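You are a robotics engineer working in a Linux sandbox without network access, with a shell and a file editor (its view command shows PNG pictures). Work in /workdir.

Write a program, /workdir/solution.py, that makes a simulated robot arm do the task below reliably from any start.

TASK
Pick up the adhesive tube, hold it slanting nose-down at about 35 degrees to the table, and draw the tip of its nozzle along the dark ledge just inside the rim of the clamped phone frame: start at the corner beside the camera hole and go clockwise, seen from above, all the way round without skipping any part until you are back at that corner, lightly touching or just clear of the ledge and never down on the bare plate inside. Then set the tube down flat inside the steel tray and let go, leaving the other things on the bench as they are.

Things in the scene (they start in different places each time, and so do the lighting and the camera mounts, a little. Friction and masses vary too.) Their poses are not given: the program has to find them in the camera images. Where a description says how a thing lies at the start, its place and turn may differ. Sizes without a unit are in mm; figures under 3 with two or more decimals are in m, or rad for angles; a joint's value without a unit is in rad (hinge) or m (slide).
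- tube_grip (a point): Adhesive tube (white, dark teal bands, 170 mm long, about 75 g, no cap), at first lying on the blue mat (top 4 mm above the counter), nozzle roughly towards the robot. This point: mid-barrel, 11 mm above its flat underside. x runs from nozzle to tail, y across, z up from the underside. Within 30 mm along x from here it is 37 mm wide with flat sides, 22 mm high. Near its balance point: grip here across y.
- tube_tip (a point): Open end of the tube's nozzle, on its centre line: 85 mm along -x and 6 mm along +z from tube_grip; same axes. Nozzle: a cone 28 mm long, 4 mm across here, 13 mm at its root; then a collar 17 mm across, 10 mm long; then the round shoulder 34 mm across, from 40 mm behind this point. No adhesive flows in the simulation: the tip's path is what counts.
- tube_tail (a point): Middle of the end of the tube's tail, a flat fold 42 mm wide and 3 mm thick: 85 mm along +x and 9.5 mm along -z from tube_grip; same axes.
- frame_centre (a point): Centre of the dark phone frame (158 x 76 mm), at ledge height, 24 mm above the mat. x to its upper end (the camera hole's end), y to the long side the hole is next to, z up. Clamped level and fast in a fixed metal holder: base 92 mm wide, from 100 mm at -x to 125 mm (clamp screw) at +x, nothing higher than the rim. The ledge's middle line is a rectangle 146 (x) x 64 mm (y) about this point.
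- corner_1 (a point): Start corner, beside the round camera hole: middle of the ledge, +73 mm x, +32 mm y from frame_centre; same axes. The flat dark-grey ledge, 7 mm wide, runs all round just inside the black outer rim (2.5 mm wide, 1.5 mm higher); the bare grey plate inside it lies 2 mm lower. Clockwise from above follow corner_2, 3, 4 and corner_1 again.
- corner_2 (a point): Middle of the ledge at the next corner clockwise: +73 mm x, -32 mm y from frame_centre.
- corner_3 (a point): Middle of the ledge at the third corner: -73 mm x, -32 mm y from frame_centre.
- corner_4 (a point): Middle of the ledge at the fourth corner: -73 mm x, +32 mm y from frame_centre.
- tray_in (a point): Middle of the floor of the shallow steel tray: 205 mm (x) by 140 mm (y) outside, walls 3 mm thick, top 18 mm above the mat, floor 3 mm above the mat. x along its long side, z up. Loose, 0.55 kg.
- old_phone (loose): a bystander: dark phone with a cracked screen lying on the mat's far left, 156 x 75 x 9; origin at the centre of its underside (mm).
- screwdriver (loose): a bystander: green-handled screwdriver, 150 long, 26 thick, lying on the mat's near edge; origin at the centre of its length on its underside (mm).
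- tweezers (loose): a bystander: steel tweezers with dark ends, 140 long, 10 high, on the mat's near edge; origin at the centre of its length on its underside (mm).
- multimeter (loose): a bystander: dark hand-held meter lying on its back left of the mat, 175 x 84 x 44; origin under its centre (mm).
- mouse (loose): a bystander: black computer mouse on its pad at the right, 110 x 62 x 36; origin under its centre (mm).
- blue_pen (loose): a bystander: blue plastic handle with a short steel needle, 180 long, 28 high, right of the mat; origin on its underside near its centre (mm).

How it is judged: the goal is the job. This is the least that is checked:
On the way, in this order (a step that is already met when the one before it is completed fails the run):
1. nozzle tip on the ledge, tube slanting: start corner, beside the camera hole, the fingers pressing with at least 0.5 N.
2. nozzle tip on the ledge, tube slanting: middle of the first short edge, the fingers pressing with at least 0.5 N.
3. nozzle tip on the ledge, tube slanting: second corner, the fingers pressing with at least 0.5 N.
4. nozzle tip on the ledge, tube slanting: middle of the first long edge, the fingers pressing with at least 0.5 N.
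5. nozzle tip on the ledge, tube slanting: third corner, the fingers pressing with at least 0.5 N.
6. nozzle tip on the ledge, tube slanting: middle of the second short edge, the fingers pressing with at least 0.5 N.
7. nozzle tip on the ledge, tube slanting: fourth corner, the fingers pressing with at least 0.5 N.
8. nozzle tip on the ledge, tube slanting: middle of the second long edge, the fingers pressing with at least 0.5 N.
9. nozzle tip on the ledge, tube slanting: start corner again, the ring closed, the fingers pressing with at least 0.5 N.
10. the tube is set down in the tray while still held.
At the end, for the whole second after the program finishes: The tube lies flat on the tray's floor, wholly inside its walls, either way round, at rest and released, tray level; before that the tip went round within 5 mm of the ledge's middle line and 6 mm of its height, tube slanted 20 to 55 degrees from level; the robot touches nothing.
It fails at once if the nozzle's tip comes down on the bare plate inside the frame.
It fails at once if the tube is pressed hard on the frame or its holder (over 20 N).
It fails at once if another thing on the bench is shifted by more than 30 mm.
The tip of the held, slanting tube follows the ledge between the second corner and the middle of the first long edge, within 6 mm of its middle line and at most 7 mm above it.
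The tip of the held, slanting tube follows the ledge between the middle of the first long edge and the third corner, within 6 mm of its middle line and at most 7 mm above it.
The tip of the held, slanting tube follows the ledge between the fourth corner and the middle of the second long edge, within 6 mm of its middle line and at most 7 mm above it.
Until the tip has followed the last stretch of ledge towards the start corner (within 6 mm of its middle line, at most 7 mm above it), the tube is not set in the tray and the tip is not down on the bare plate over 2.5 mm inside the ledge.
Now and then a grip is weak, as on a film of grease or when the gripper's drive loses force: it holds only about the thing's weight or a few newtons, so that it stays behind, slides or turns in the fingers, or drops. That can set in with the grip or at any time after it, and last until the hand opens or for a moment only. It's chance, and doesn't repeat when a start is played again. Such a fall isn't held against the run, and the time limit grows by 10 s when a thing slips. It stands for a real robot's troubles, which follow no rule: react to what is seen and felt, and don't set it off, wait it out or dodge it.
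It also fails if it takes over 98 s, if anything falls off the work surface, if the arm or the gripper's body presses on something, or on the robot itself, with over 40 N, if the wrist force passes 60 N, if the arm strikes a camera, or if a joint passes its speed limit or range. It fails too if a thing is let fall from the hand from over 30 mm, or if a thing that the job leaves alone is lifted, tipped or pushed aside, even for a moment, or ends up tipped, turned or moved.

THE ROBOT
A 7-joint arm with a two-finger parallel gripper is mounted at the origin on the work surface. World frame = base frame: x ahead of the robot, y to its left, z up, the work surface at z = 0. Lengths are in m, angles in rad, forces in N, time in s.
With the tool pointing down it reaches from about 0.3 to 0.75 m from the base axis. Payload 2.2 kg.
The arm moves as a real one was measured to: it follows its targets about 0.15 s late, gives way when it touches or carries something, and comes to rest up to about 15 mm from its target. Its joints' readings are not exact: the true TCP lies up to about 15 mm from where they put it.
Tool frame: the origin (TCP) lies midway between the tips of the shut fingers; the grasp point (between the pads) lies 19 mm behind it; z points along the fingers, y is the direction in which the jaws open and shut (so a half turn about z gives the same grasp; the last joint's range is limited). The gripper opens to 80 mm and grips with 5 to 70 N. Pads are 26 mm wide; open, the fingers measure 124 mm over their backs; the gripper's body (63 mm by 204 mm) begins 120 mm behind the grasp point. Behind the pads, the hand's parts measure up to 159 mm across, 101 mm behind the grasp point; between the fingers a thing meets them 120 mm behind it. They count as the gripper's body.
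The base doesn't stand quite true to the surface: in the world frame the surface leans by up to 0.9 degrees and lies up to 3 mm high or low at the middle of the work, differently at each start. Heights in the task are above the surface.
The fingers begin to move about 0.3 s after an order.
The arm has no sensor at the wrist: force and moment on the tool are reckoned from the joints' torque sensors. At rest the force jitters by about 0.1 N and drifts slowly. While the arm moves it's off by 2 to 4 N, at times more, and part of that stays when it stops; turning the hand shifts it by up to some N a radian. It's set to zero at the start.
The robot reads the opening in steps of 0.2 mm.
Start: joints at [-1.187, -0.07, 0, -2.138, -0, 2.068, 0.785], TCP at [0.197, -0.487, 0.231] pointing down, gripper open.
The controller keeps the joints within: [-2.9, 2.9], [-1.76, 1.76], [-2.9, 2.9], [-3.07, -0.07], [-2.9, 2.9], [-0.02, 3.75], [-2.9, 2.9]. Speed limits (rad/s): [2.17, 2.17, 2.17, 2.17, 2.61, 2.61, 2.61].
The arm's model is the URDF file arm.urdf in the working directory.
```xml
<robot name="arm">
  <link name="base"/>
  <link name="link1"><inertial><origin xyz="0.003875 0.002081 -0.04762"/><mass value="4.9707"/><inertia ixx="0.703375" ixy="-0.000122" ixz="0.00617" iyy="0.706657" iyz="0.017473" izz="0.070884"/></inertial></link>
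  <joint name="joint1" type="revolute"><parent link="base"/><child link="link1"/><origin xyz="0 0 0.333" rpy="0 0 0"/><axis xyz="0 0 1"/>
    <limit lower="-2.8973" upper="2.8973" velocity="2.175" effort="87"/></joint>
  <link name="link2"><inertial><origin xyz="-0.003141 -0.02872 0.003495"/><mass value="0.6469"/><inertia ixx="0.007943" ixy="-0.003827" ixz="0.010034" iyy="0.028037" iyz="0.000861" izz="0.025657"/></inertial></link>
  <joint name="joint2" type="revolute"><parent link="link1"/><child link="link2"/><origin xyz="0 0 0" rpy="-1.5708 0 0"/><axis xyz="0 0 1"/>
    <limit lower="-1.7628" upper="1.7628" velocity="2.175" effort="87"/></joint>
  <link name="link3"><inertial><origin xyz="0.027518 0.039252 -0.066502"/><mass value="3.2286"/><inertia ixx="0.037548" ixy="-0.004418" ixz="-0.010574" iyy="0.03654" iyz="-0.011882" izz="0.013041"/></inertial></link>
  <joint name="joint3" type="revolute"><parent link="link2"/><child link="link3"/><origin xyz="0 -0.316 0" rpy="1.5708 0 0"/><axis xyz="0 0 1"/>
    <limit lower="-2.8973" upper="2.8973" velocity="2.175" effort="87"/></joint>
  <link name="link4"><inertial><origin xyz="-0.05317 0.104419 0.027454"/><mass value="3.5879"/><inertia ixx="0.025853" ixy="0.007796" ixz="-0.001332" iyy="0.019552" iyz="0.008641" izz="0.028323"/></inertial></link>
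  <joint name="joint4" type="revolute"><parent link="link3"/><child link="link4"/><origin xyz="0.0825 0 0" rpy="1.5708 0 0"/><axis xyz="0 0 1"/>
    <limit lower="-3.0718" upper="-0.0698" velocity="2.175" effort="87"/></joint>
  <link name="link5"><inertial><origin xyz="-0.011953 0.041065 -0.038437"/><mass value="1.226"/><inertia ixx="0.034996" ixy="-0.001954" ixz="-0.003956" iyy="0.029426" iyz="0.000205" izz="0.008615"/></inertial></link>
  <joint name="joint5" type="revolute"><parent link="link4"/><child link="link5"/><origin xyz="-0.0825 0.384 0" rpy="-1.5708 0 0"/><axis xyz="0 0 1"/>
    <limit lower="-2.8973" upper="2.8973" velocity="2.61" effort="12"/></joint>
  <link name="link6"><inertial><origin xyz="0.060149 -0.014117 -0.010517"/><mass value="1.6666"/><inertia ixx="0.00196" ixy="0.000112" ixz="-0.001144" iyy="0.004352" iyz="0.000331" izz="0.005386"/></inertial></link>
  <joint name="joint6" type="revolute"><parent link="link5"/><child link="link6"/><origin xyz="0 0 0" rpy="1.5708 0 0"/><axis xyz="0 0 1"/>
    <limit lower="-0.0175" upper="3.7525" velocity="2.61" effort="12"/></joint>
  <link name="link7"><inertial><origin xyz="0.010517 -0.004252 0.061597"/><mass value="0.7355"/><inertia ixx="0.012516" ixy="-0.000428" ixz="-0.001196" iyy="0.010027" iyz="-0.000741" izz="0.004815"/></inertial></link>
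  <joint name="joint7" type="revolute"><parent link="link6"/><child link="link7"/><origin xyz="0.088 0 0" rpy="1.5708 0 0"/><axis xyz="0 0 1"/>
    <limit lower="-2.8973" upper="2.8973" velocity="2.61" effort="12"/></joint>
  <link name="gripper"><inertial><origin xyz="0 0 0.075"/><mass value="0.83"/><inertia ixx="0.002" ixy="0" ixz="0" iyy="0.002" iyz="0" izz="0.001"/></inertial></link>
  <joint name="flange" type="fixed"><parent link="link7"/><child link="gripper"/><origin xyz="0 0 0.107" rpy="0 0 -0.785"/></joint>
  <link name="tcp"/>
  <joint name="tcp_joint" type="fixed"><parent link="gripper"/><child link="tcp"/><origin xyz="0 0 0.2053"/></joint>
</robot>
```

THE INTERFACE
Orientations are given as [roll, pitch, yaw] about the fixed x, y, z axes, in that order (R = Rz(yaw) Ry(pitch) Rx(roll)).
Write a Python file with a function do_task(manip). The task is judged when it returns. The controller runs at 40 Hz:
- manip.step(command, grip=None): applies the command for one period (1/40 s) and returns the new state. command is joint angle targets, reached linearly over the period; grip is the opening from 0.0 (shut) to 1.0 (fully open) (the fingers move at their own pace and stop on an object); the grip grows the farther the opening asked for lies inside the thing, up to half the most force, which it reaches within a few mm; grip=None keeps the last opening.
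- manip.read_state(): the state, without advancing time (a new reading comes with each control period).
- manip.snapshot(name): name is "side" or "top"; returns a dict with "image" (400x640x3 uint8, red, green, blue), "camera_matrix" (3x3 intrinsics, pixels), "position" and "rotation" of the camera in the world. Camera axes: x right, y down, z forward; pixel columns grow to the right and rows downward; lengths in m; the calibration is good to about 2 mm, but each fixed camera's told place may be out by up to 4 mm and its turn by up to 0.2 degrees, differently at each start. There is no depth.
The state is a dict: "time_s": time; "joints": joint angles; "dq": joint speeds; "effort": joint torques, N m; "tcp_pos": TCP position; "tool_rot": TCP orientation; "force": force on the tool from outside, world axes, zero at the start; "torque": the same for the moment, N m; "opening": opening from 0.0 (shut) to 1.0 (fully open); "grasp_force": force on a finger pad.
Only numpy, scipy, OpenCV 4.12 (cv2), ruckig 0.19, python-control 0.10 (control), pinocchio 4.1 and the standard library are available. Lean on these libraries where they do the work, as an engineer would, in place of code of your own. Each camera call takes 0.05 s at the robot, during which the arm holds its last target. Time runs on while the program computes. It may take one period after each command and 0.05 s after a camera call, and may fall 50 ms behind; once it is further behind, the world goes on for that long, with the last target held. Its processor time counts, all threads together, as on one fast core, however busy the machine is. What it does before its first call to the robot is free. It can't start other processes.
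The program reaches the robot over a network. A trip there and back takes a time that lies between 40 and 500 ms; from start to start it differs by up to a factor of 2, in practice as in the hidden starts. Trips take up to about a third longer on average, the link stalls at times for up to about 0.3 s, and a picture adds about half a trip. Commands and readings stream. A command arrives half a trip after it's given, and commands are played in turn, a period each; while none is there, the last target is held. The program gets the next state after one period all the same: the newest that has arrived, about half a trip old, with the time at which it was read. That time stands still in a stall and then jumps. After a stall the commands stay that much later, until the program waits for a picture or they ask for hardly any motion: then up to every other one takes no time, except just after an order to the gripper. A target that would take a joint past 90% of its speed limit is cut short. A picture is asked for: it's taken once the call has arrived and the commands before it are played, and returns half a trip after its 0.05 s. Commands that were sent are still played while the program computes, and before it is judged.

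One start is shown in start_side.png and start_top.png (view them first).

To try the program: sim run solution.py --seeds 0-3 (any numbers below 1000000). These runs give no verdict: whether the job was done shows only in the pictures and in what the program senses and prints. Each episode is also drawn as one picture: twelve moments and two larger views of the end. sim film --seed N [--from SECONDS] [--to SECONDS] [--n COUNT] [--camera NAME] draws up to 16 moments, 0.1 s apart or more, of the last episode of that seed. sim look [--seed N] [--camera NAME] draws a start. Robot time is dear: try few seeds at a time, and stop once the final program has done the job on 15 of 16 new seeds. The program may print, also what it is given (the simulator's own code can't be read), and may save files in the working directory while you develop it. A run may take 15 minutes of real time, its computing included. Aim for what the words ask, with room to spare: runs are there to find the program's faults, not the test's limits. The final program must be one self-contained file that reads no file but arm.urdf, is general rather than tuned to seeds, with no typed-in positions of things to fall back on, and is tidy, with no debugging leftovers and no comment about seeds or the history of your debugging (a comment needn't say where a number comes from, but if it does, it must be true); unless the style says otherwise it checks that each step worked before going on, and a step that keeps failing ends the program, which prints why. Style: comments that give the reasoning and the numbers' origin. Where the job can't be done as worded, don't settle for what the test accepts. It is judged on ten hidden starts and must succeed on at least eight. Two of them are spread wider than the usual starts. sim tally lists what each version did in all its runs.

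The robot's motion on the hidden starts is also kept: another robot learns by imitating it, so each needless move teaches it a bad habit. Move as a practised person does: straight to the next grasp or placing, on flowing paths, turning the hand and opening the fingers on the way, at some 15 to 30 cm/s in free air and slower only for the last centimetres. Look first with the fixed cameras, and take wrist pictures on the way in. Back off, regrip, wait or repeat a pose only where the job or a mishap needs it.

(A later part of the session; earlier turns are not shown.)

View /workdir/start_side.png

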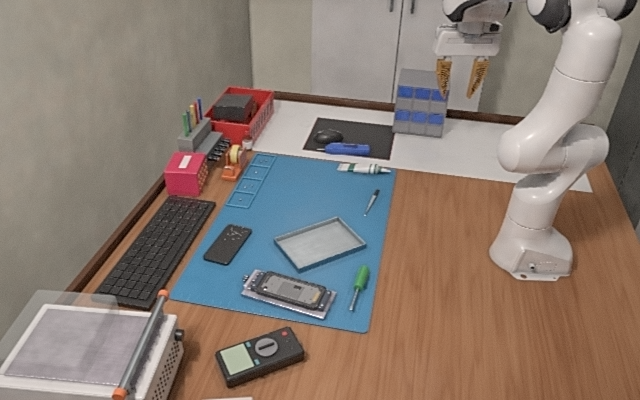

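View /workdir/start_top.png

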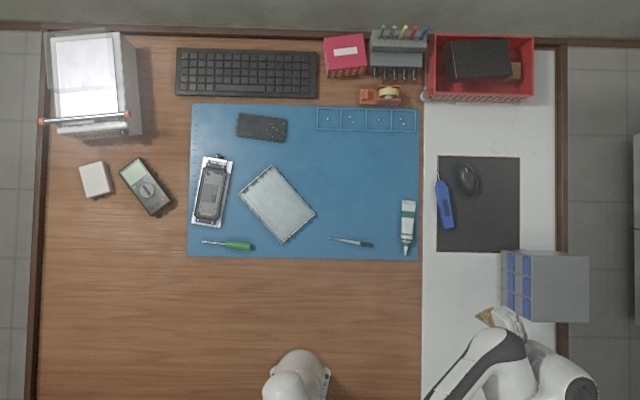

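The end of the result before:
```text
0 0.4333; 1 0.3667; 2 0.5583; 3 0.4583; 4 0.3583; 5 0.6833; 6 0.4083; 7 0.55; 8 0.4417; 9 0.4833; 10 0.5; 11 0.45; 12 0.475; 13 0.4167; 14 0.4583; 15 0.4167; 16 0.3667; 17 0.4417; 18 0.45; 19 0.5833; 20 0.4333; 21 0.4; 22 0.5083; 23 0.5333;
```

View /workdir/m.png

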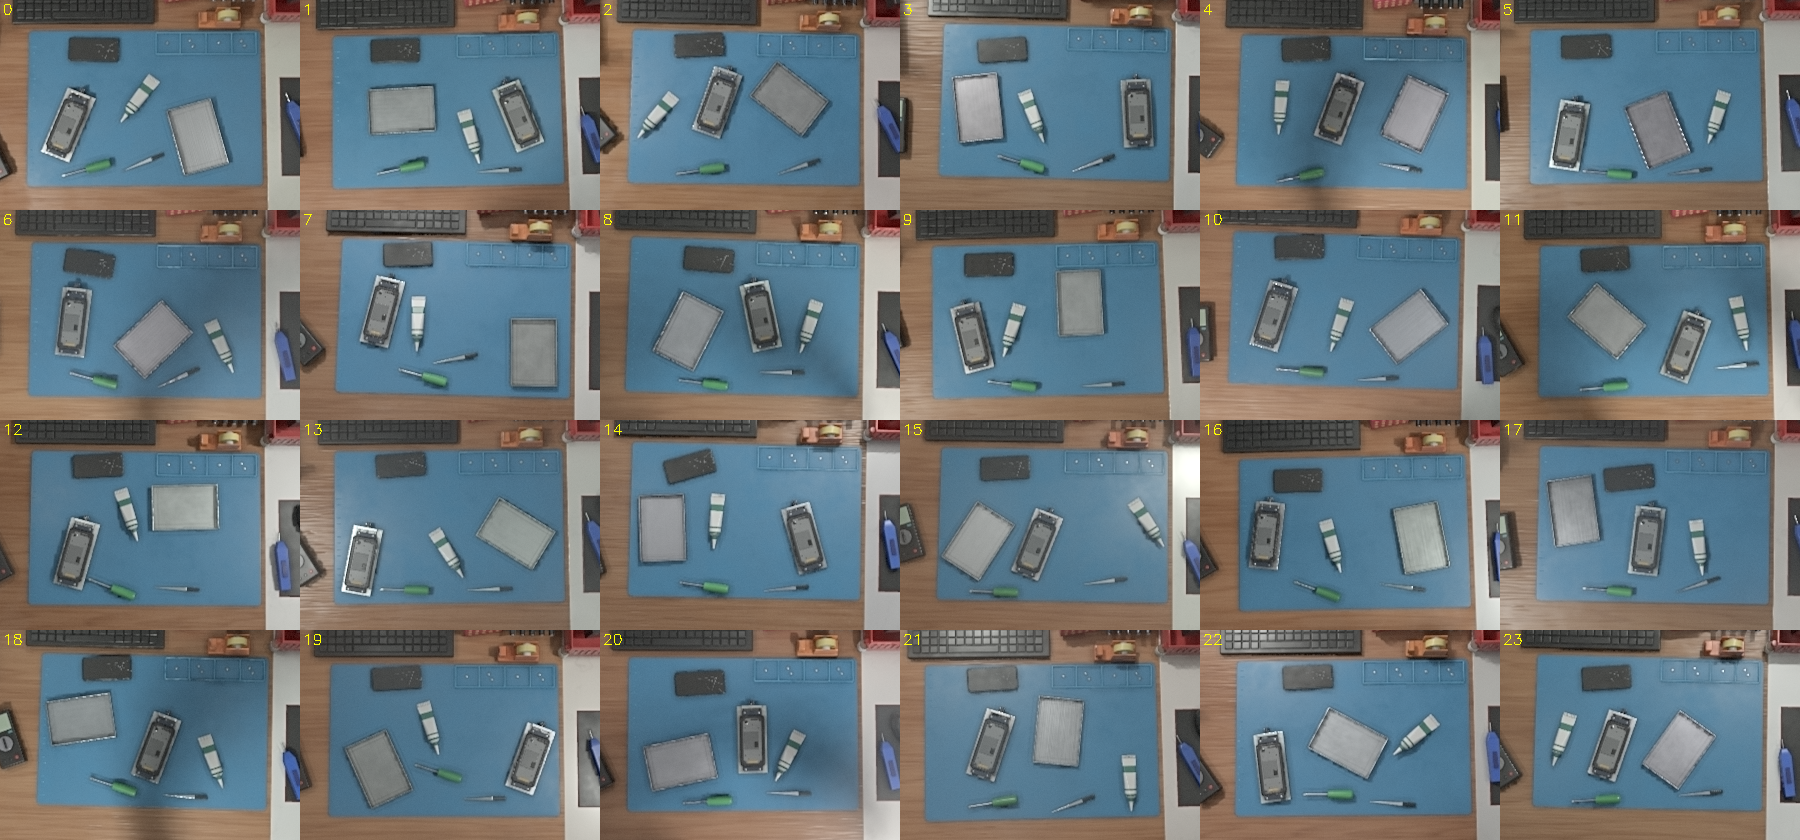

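```bash
cd /workdir; cat > dev/common.py <<'E'
import pickle,cv2,numpy as np
from scipy.spatial.transform import Rotation as Rot
def load(s): return pickle.load(open(f'/workdir/data/snap_{s}.pkl','rb'))
def proj(c,P):
    R=Rot.from_euler('xyz',c['rotation']).as_matrix()
    p=(np.asarray(P)-c['position'])@R
    K=c['camera_matrix']
    return p[...,:2]/p[...,2:]*K[0,0]+K[:2,2]
def back(c,uv,z):
    R=Rot.from_euler('xyz',c['rotation']).as_matrix();K=c['camera_matrix']
    d=R@np.r_[(np.array(uv)-K[:2,2])/K[0,0],1]
    return c['position']+d*(z-c['position'][2])/d[2]
def crop(c,P,w=50,h=50,k=6):
    u,v=proj(c,P)
    M=np.array([[k,0,-k*(u-w)],[0,k,-k*(v-h)]])
    return cv2.warpAffine(c['image'][...,::-1].copy(),M,(2*w*k,2*h*k),flags=cv2.INTER_CUBIC)
E
cd dev; python3 - <<'E'
from common import *
rows=[]
for s,f,t in [(0,(70,122),(140,98)),(3,(237,113),(132,115))]:
    d=load(s)
    F=back(d['top'],(f[0]+160,f[1]+80),.028);T=back(d['top'],(t[0]+160,t[1]+80),.02)
    print(F,T)
    rows.append(np.hstack([crop(d['top'],F,35,50,5),crop(d['side'],F,55,50,5),crop(d['top'],T,35,50,5),crop(d['side'],T,45,50,5)]))
cv2.imwrite('../m.png',np.vstack(rows))
E
```

View /workdir/m.png

```text
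[0.54748965 0.22621305 0.028     ] [0.61991626 0.01438961 0.02      ]
[ 0.55804812 -0.25555108  0.028     ] [0.5450054  0.06726366 0.02      ]
```

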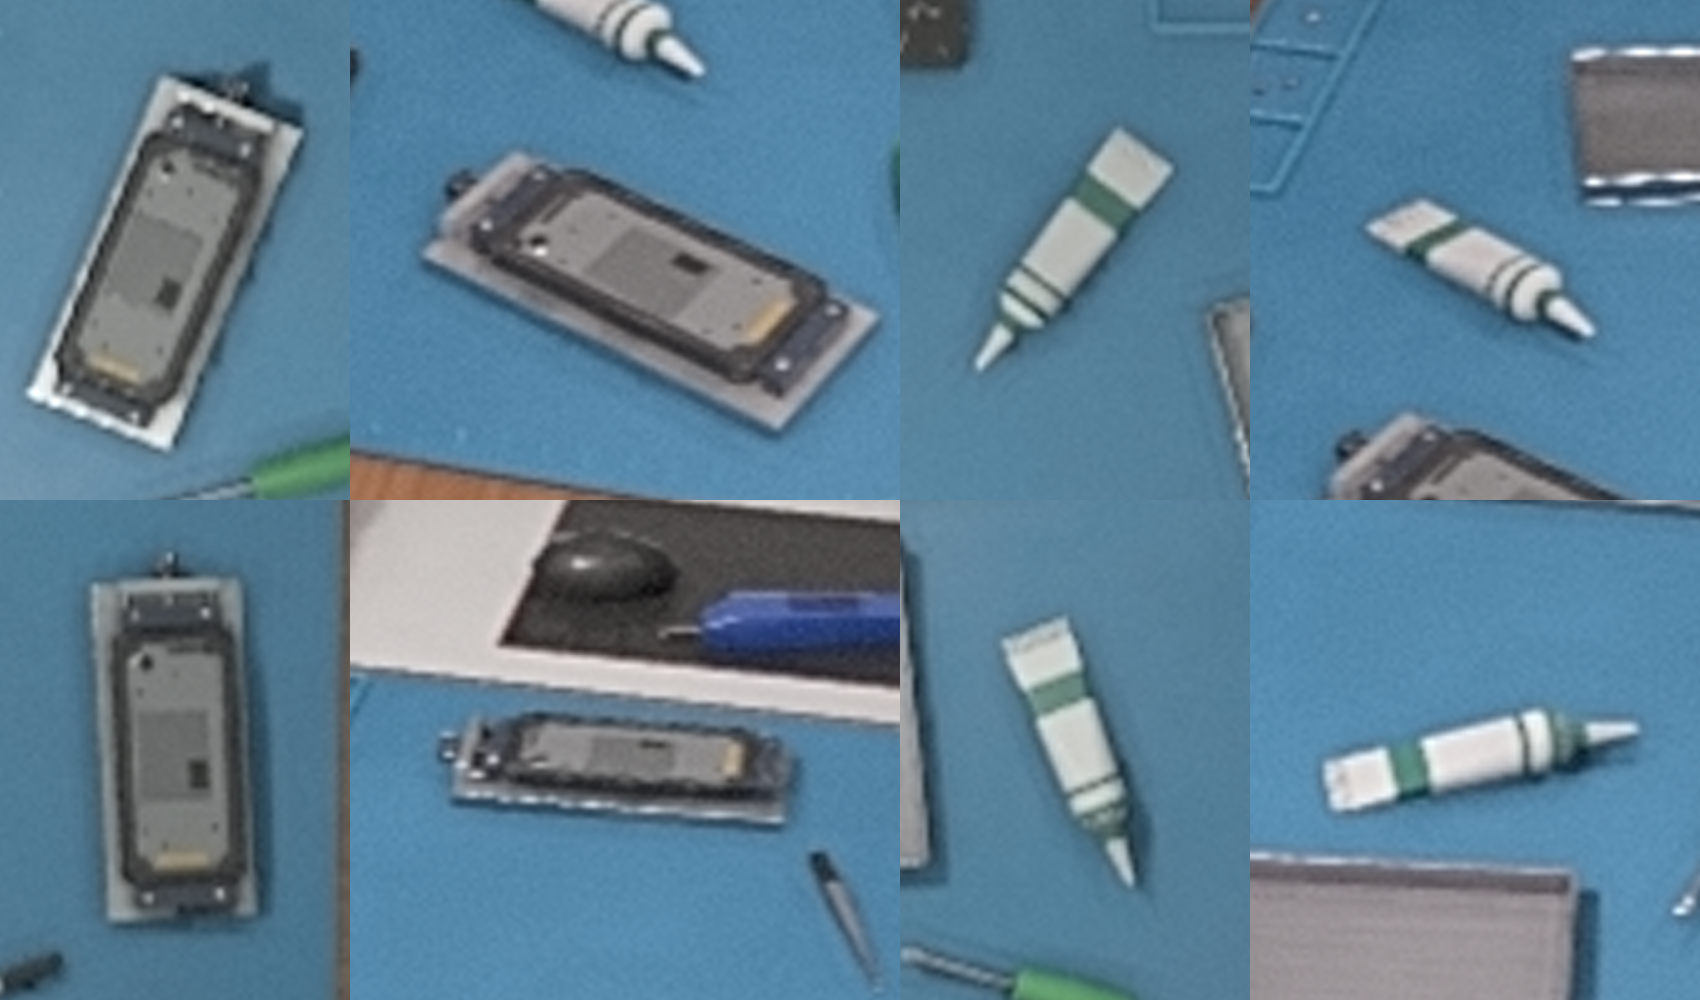

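```bash
cd /workdir; sim look --seed 0 --camera foo; cd dev; cat > coarse.py <<'E'
from common import *
import time
cv2.setNumThreads(1)
def plan(c,centre,yaw,hx,hy,cell,z):
    xs=np.arange(-hx,hx+1e-9,cell);ys=np.arange(-hy,hy+1e-9,cell)
    X,Y=np.meshgrid(xs,ys)
    cs,sn=np.cos(yaw),np.sin(yaw)
    P=np.stack([centre[0]+cs*X-sn*Y,centre[1]+sn*X+cs*Y,np.full_like(X,z)],-1)
    uv=proj(c,P).astype(np.float32)
    return cv2.remap(c['image'].astype(np.float32),uv[...,0],uv[...,1],cv2.INTER_CUBIC),P
MAT=(70,125,155)
T={'tube':(.02,(-96,96,28),[(-85,-57,-4,4,(200,200,200)),(-57,-47,-8,8,(60,110,90)),(-47,85,-19,19,(200,200,200)),(-38,-26,-18,18,(140,160,150)),(30,48,-19,19,(60,120,95))]),
'frame':(.028,(-112,112,56),[(-100,108,-46,46,(140,140,140)),(-95,95,-30,30,(60,60,65)),(-79,79,-38,38,(50,50,50)),(-69,69,-28,28,(125,125,125)),(-66,-58,-15,15,(170,140,80))]),
'tray':(.015,(-116,116,84),[(-102,102,-70,70,(140,140,140))])}
def templ(n,cell):
    z,(x0,x1,hy),parts=T[n]
    im=np.empty((2*hy,x1-x0,3),np.float32);im[:]=MAT
    for a,b,c,d,col in parts: im[c+hy:d+hy,a-x0:b-x0]=col
    return cv2.resize(im,None,fx=1/cell,fy=1/cell,interpolation=cv2.INTER_AREA)
def find(c,n):
    t=templ(n,4);best=(-1,)
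    for yaw in np.radians(np.arange(0,180 if n=='tray' else 360,6)):
        im,P=plan(c,(.55,0),yaw,.5,.5,.004,T[n][0])
        r=cv2.matchTemplate(im,t,cv2.TM_CCOEFF_NORMED)
        _,m,_,(u,v)=cv2.minMaxLoc(r)
        if m>best[0]: best=(m,(P[v,u]+P[v+t.shape[0]-1,u+t.shape[1]-1])/2,yaw)
    return best
if __name__=='__main__':
    out={}
    for s in range(24):
        d=load(s);out[s]={n:find(d['top'],n) for n in T}
        print(s,*[f"{n} {b[0]:.2f} {b[1][:2].round(3)} {np.degrees(b[2]):.0f} |" for n,b in out[s].items()])
    pickle.dump(out,open('coarse.pkl','wb'))
E
time python3 coarse.py
```

```text
0 tube 0.80 [0.618 0.022] 324 | frame 0.64 [0.539 0.235] 336 | tray 0.62 [ 0.502 -0.156] 18 |
1 tube 0.74 [ 0.501 -0.064] 18 | frame 0.61 [ 0.558 -0.214] 18 | tray 0.64 [0.584 0.15 ] 90 |
2 tube 0.67 [0.564 0.275] 318 | frame 0.62 [0.602 0.09 ] 342 | tray 0.69 [ 0.626 -0.137] 54 |
3 tube 0.75 [0.545 0.066] 24 | frame 0.63 [ 0.555 -0.259] 6 | tray 0.57 [0.567 0.241] 6 |
4 tube 0.80 [0.596 0.222] 354 | frame 0.70 [0.586 0.041] 342 | tray 0.61 [ 0.578 -0.198] 156 |
5 tube 0.78 [ 0.549 -0.216] 342 | frame 0.58 [0.496 0.234] 348 | tray 0.53 [ 0.51  -0.033] 24 |
6 tube 0.74 [ 0.508 -0.235] 24 | frame 0.76 [0.575 0.221] 354 | tray 0.67 [ 0.526 -0.024] 132 |
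7 tube 0.69 [0.568 0.11 ] 0 | frame 0.65 [0.595 0.221] 348 | tray 0.70 [ 0.488 -0.246] 0 |
8 tube 0.76 [ 0.567 -0.201] 342 | frame 0.66 [ 0.587 -0.051] 12 | tray 0.66 [0.54  0.169] 156 |
9 tube 0.78 [0.563 0.111] 342 | frame 0.63 [0.539 0.233] 12 | tray 0.70 [ 0.64  -0.102] 0 |
10 tube 0.79 [0.545 0.016] 342 | frame 0.65 [0.561 0.221] 342 | tray 0.63 [ 0.539 -0.201] 132 |
11 tube 0.80 [ 0.57  -0.276] 12 | frame 0.66 [ 0.494 -0.1  ] 336 | tray 0.69 [0.579 0.143] 48 |
12 tube 0.80 [0.631 0.054] 18 | frame 0.58 [0.504 0.215] 342 | tray 0.63 [ 0.656 -0.122] 90 |
13 tube 0.78 [0.508 0.006] 30 | frame 0.54 [0.483 0.27 ] 348 | tray 0.68 [ 0.567 -0.206] 60 |
14 tube 0.74 [0.586 0.095] 354 | frame 0.64 [ 0.531 -0.181] 18 | tray 0.62 [0.557 0.26 ] 6 |
15 tube 0.67 [ 0.596 -0.291] 36 | frame 0.62 [0.523 0.053] 342 | tray 0.65 [0.534 0.233] 150 |
16 tube 0.76 [0.545 0.059] 18 | frame 0.61 [0.58  0.264] 354 | tray 0.58 [ 0.563 -0.218] 6 |
17 tube 0.77 [ 0.518 -0.134] 6 | frame 0.68 [0.53  0.024] 354 | tray 0.53 [0.622 0.255] 6 |
18 tube 0.73 [ 0.499 -0.187] 18 | frame 0.74 [ 0.532 -0.009] 342 | tray 0.61 [0.619 0.225] 102 |
19 tube 0.78 [0.63  0.045] 18 | frame 0.58 [ 0.53  -0.261] 342 | tray 0.68 [0.499 0.207] 24 |
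20 tube 0.72 [ 0.52  -0.142] 336 | frame 0.73 [ 0.568 -0.03 ] 0 | tray 0.70 [0.499 0.192] 102 |
21 tube 0.79 [ 0.46  -0.262] 0 | frame 0.61 [0.58  0.165] 342 | tray 0.64 [ 0.624 -0.046] 174 |
22 tube 0.74 [ 0.588 -0.189] 312 | frame 0.63 [0.494 0.242] 6 | tray 0.63 [0.57  0.014] 60 |
23 tube 0.79 [0.563 0.267] 342 | frame 0.68 [0.543 0.114] 342 | tray 0.63 [ 0.54  -0.099] 144 |
refused: cameras: side, top

real	0m49.012s
user	0m48.880s
sys	0m0.616s
```

```bash
cd /workdir/dev; cat > stack.py <<'E'
from coarse import *
from scipy.optimize import least_squares
co=pickle.load(open('coarse.pkl','rb'))
rows=[]
for n,hx,hy,z,mx,my in (('frame',.13,.06,.027,.077,.036),('tube',.13,.04,.02,.092,.026),('tray',.13,.09,.015,.11,.078)):
    D=[load(s)['top'] for s in range(24)]
    ps=[np.r_[co[s][n][1][:2],co[s][n][2]] for s in range(24)]
    for it in range(3):
        def g(c,p):
            a=plan(c,p[:2],p[2],mx,my,.0015,z)[0]; return (a-a.mean())/a.std()
        M=np.mean([g(c,p) for c,p in zip(D,ps)],0)
        for i,c in enumerate(D):
            for k in range(4):
                p=ps[i];r=(g(c,p)-M).ravel()
                J=np.stack([(g(c,p+e)-g(c,p-e)).ravel()/2/e.sum() for e in np.diag([.001,.001,.01])],1)
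                ps[i]=p-np.linalg.lstsq(J,r,rcond=None)[0]
    M=np.mean([plan(c,p[:2],p[2],hx,hy,.0002,z)[0] for c,p in zip(D,ps)],0)
    np.save(n+'.npy',M); pickle.dump(ps,open(n+'_ps.pkl','wb'))
import matplotlib; matplotlib.use('Agg'); import matplotlib.pyplot as plt
f,a=plt.subplots(2,1,figsize=(16,13),height_ratios=[3,2])
for ax,n,hy in zip(a,('frame','tube'),(60,40)):
    ax.imshow(np.clip(np.load(n+'.npy')/220,0,1),origin='lower',extent=(-130,130,-hy,hy)); ax.set_xticks(range(-130,131,10)); ax.set_yticks(range(-hy,hy+1,10)); ax.grid(alpha=.2)
plt.tight_layout();plt.savefig('../m.png')
E
python3 stack.py
```

View /workdir/m.png

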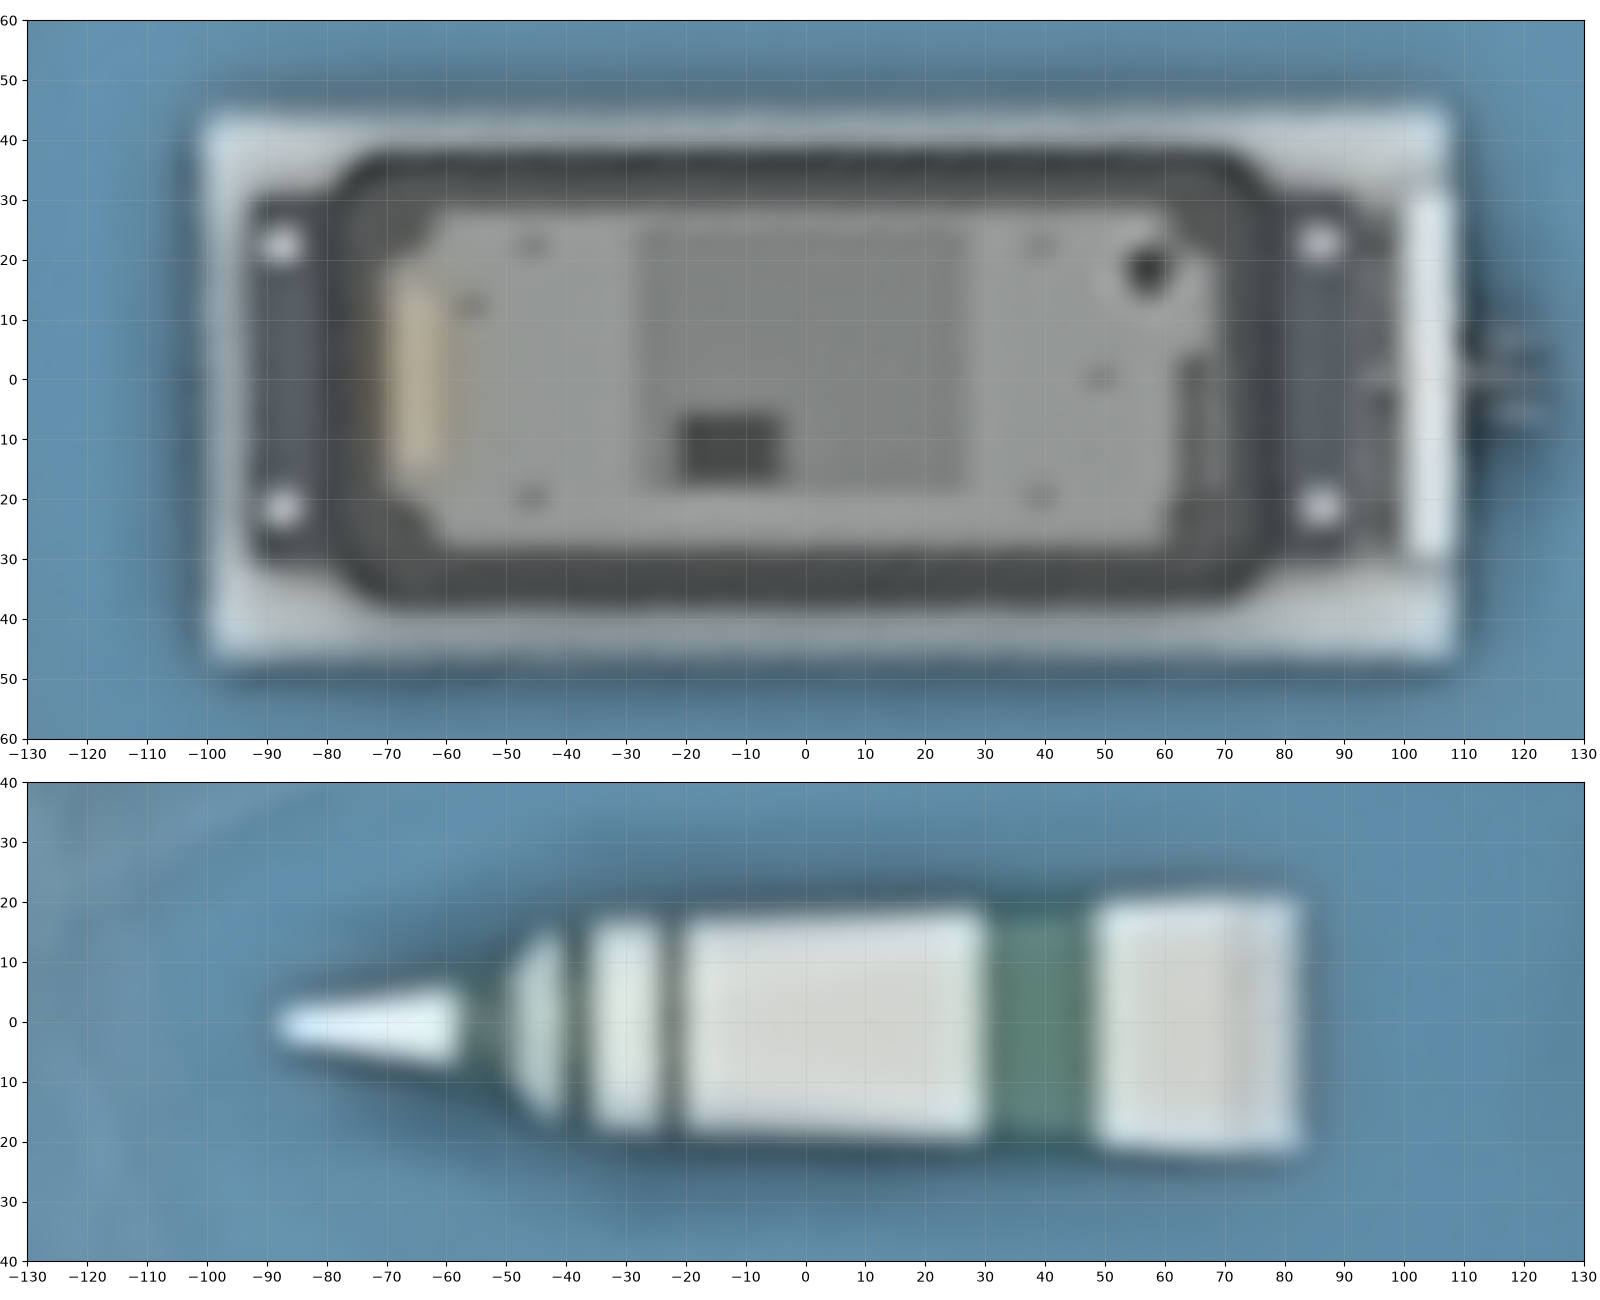

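```bash
cd /workdir; python3 - <<'E'
import sys; sys.path.insert(0,'dev')
from common import *
out={}
P={n:pickle.load(open(f'dev/{n}_ps.pkl','rb')) for n in ('tube','frame','tray')}
for s in range(24):
    out[int(load(s)['top']['position'][0]*1e7)]=(s,{n:P[n][s] for n in P})
pickle.dump(out,open('data/known.pkl','wb'))
E
cat > dev/exp1.py <<'E'
import numpy as np, pickle, pinocchio as pin
from scipy.spatial.transform import Rotation as Rot
M=pin.buildModelFromUrdf('arm.urdf');D=M.createData();F=M.getFrameId('tcp')
def fk(q):
    pin.framesForwardKinematics(M,D,q);return D.oMf[F].translation.copy(),D.oMf[F].rotation.copy()
def ik(p,R,q):
    q=q.copy()
    for i in range(20):
        p0,R0=fk(q);e=np.r_[p-p0,pin.log3(R@R0.T)]
        J=pin.computeFrameJacobian(M,D,q,F,pin.LOCAL_WORLD_ALIGNED)
        Jp=np.linalg.pinv(J);n=np.zeros(7);n[2]=-q[2]*.3
        q+=Jp@e+n-Jp@J@n
        if np.abs(e).max()<1e-6:break
    return q
def tool(yaw,lean): return Rot.from_euler('ZYX',[yaw,-lean,np.pi]).as_matrix()
def do_task(m):
    log=[];pics=[]
    def snap(tag):
        a=m.snapshot('top');b=m.snapshot('side');pics.append((tag,a,b,m.read_state(),len(log)))
    snap('start')
    seed,K=pickle.load(open('data/known.pkl','rb'))[int(pics[0][1]['position'][0]*1e7)]
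    S={'q':m.read_state()['joints'].copy()}
    S['x']=np.r_[fk(S['q'])[0],-1.187,0]
    def step(g=None):
        st=m.step(S['q'],g);log.append((S['q'].copy(),st));return st
    def move(x,T,stop=None):
        x0=S['x'].copy();n=int(T*40)
        for i in range(1,n+1):
            u=i/n;u=u**3*(10-15*u+6*u*u) if stop is None else u
            S['x']=x0+(np.array(x)-x0)*u
            S['q']=ik(S['x'][:3],tool(*S['x'][3:]),S['q']);st=step()
            if stop and stop(st):return
    def wait(T,g=None):
        for i in range(int(T*40)):step(g)
    tx,ty,ta=K['tube'];ta=(ta+np.pi)%(2*np.pi)-np.pi
    move([tx,ty,.06,ta,0],3);wait(.8);snap('pre')
    f0=log[-1][1]['force'][2]
    move([tx,ty,-.03,ta,0],3,lambda st:st['force'][2]-f0>8);wait(.6);snap('touch')
    print('touch',log[-1][1]['tcp_pos'],S['x'],log[-1][1]['force'])
    x=S['x'].copy();x[2]=log[-1][1]['tcp_pos'][2]+.004;move(x,.5);wait(.3)
    wait(1.2,0.0);snap('grip');st=log[-1][1];print(st['tcp_pos'],st['opening'],st['grasp_force'])
    x[2]=.1;move(x,1.2);wait(.5);snap('lift')
    fx,fy,fa=K['frame'];L=np.radians(35)
    R=tool(0,L);tip=np.array([-.085,0,-.013])
    Rf=Rot.from_euler('z',fa).as_matrix()
    for i,(c,T) in enumerate([((73,32),2.5),((73,-32),1.5),((-73,-32),3),((-73,32),1.5),((73,32),3)]):
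        p=np.r_[fx,fy,.05]+Rf@np.r_[c,0]/1000-R@tip
        move(np.r_[p,0,L],T);wait(.8);snap('c%d'%i)
    pickle.dump((log,pics),open(f'data/exp1_{seed}.pkl','wb'))
E
sim run dev/exp1.py --seeds 0-1
```

```text
seed 0: ran (32.29 s, 0.07 s of it while the program computed)
  peaks (forces smoothed over 0.04 s; joint_speed as a share of its limit): {'wrist_N': 10.13, 'joint_speed': 0.4}
  printed:
    touch [0.60955585 0.02252211 0.01075775] [ 0.61843635  0.0218747  -0.00075    -0.65781773  0.        ] [-7.66110346  1.16717469  8.95786532]
    [0.6137917  0.02266379 0.01370549] 0.43118012422360247 34.94771808385849
seed 1: ran (31.17 s)
  peaks (forces smoothed over 0.04 s; joint_speed as a share of its limit): {'wrist_N': 9.34, 'joint_speed': 0.44}
  printed:
    touch [ 0.49489376 -0.06234307  0.00832264] [ 0.50059685 -0.06440108 -0.0015      0.26652041  0.        ] [ 0.278444    7.73451177 10.41496938]
    [ 0.49732797 -0.06269325  0.00978665] 0.43844720496894407 34.22701101168059
seed 0 drawn, picture: /workdir/pics/film_28_0.png
seed 1 drawn, picture: /workdir/pics/film_28_1.png
2 run
```

View /workdir/pics/film_28_0.png

```bash
cd /workdir/dev; cat > plot1.py <<'E'
from common import *
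import sys,os
os.chdir('/workdir');sys.path.insert(0,'dev')
from exp1 import fk
import matplotlib; matplotlib.use('Agg'); import matplotlib.pyplot as plt
log,pics=pickle.load(open('data/exp1_0.pkl','rb'))
qc=np.array([l[0] for l in log]);q=np.array([l[1]['joints'] for l in log]);t=np.array([l[1]['time_s'] for l in log])
f,a=plt.subplots(6,2,figsize=(18,14));a=a.ravel()
for j in range(7):
    a[j].plot((qc-q)[:,j]*1000);a[j].set_ylim(-40,40);a[j].grid();b=a[j].twinx();b.plot(qc[:,j],'r');a[j].set_title(j)
pc=np.array([fk(x)[0] for x in qc]);p=np.array([l[1]['tcp_pos'] for l in log])
a[7].plot((pc-p)*1000);a[7].set_ylim(-20,20);a[7].grid()
a[8].plot([l[1]['force'] for l in log]);a[8].grid()
a[9].plot(np.diff(t));a[10].plot([l[1]['torque'] for l in log]);a[11].plot([[l[1]['opening']*80,l[1]['grasp_force']] for l in log])
plt.tight_layout();plt.savefig('m.png')
rows=[]
for s in (0,1):
    log,pics=pickle.load(open(f'data/exp1_{s}.pkl','rb'))
    for k in (1,2):
        rows.append(np.hstack([crop(pics[i][k],pics[i][3]['tcp_pos'],45,45,4) for i in (1,3,5,6,7)]))
cv2.imwrite('m2.png',np.vstack(rows))
E
python3 plot1.py
```

View /workdir/m.png

View /workdir/m2.png

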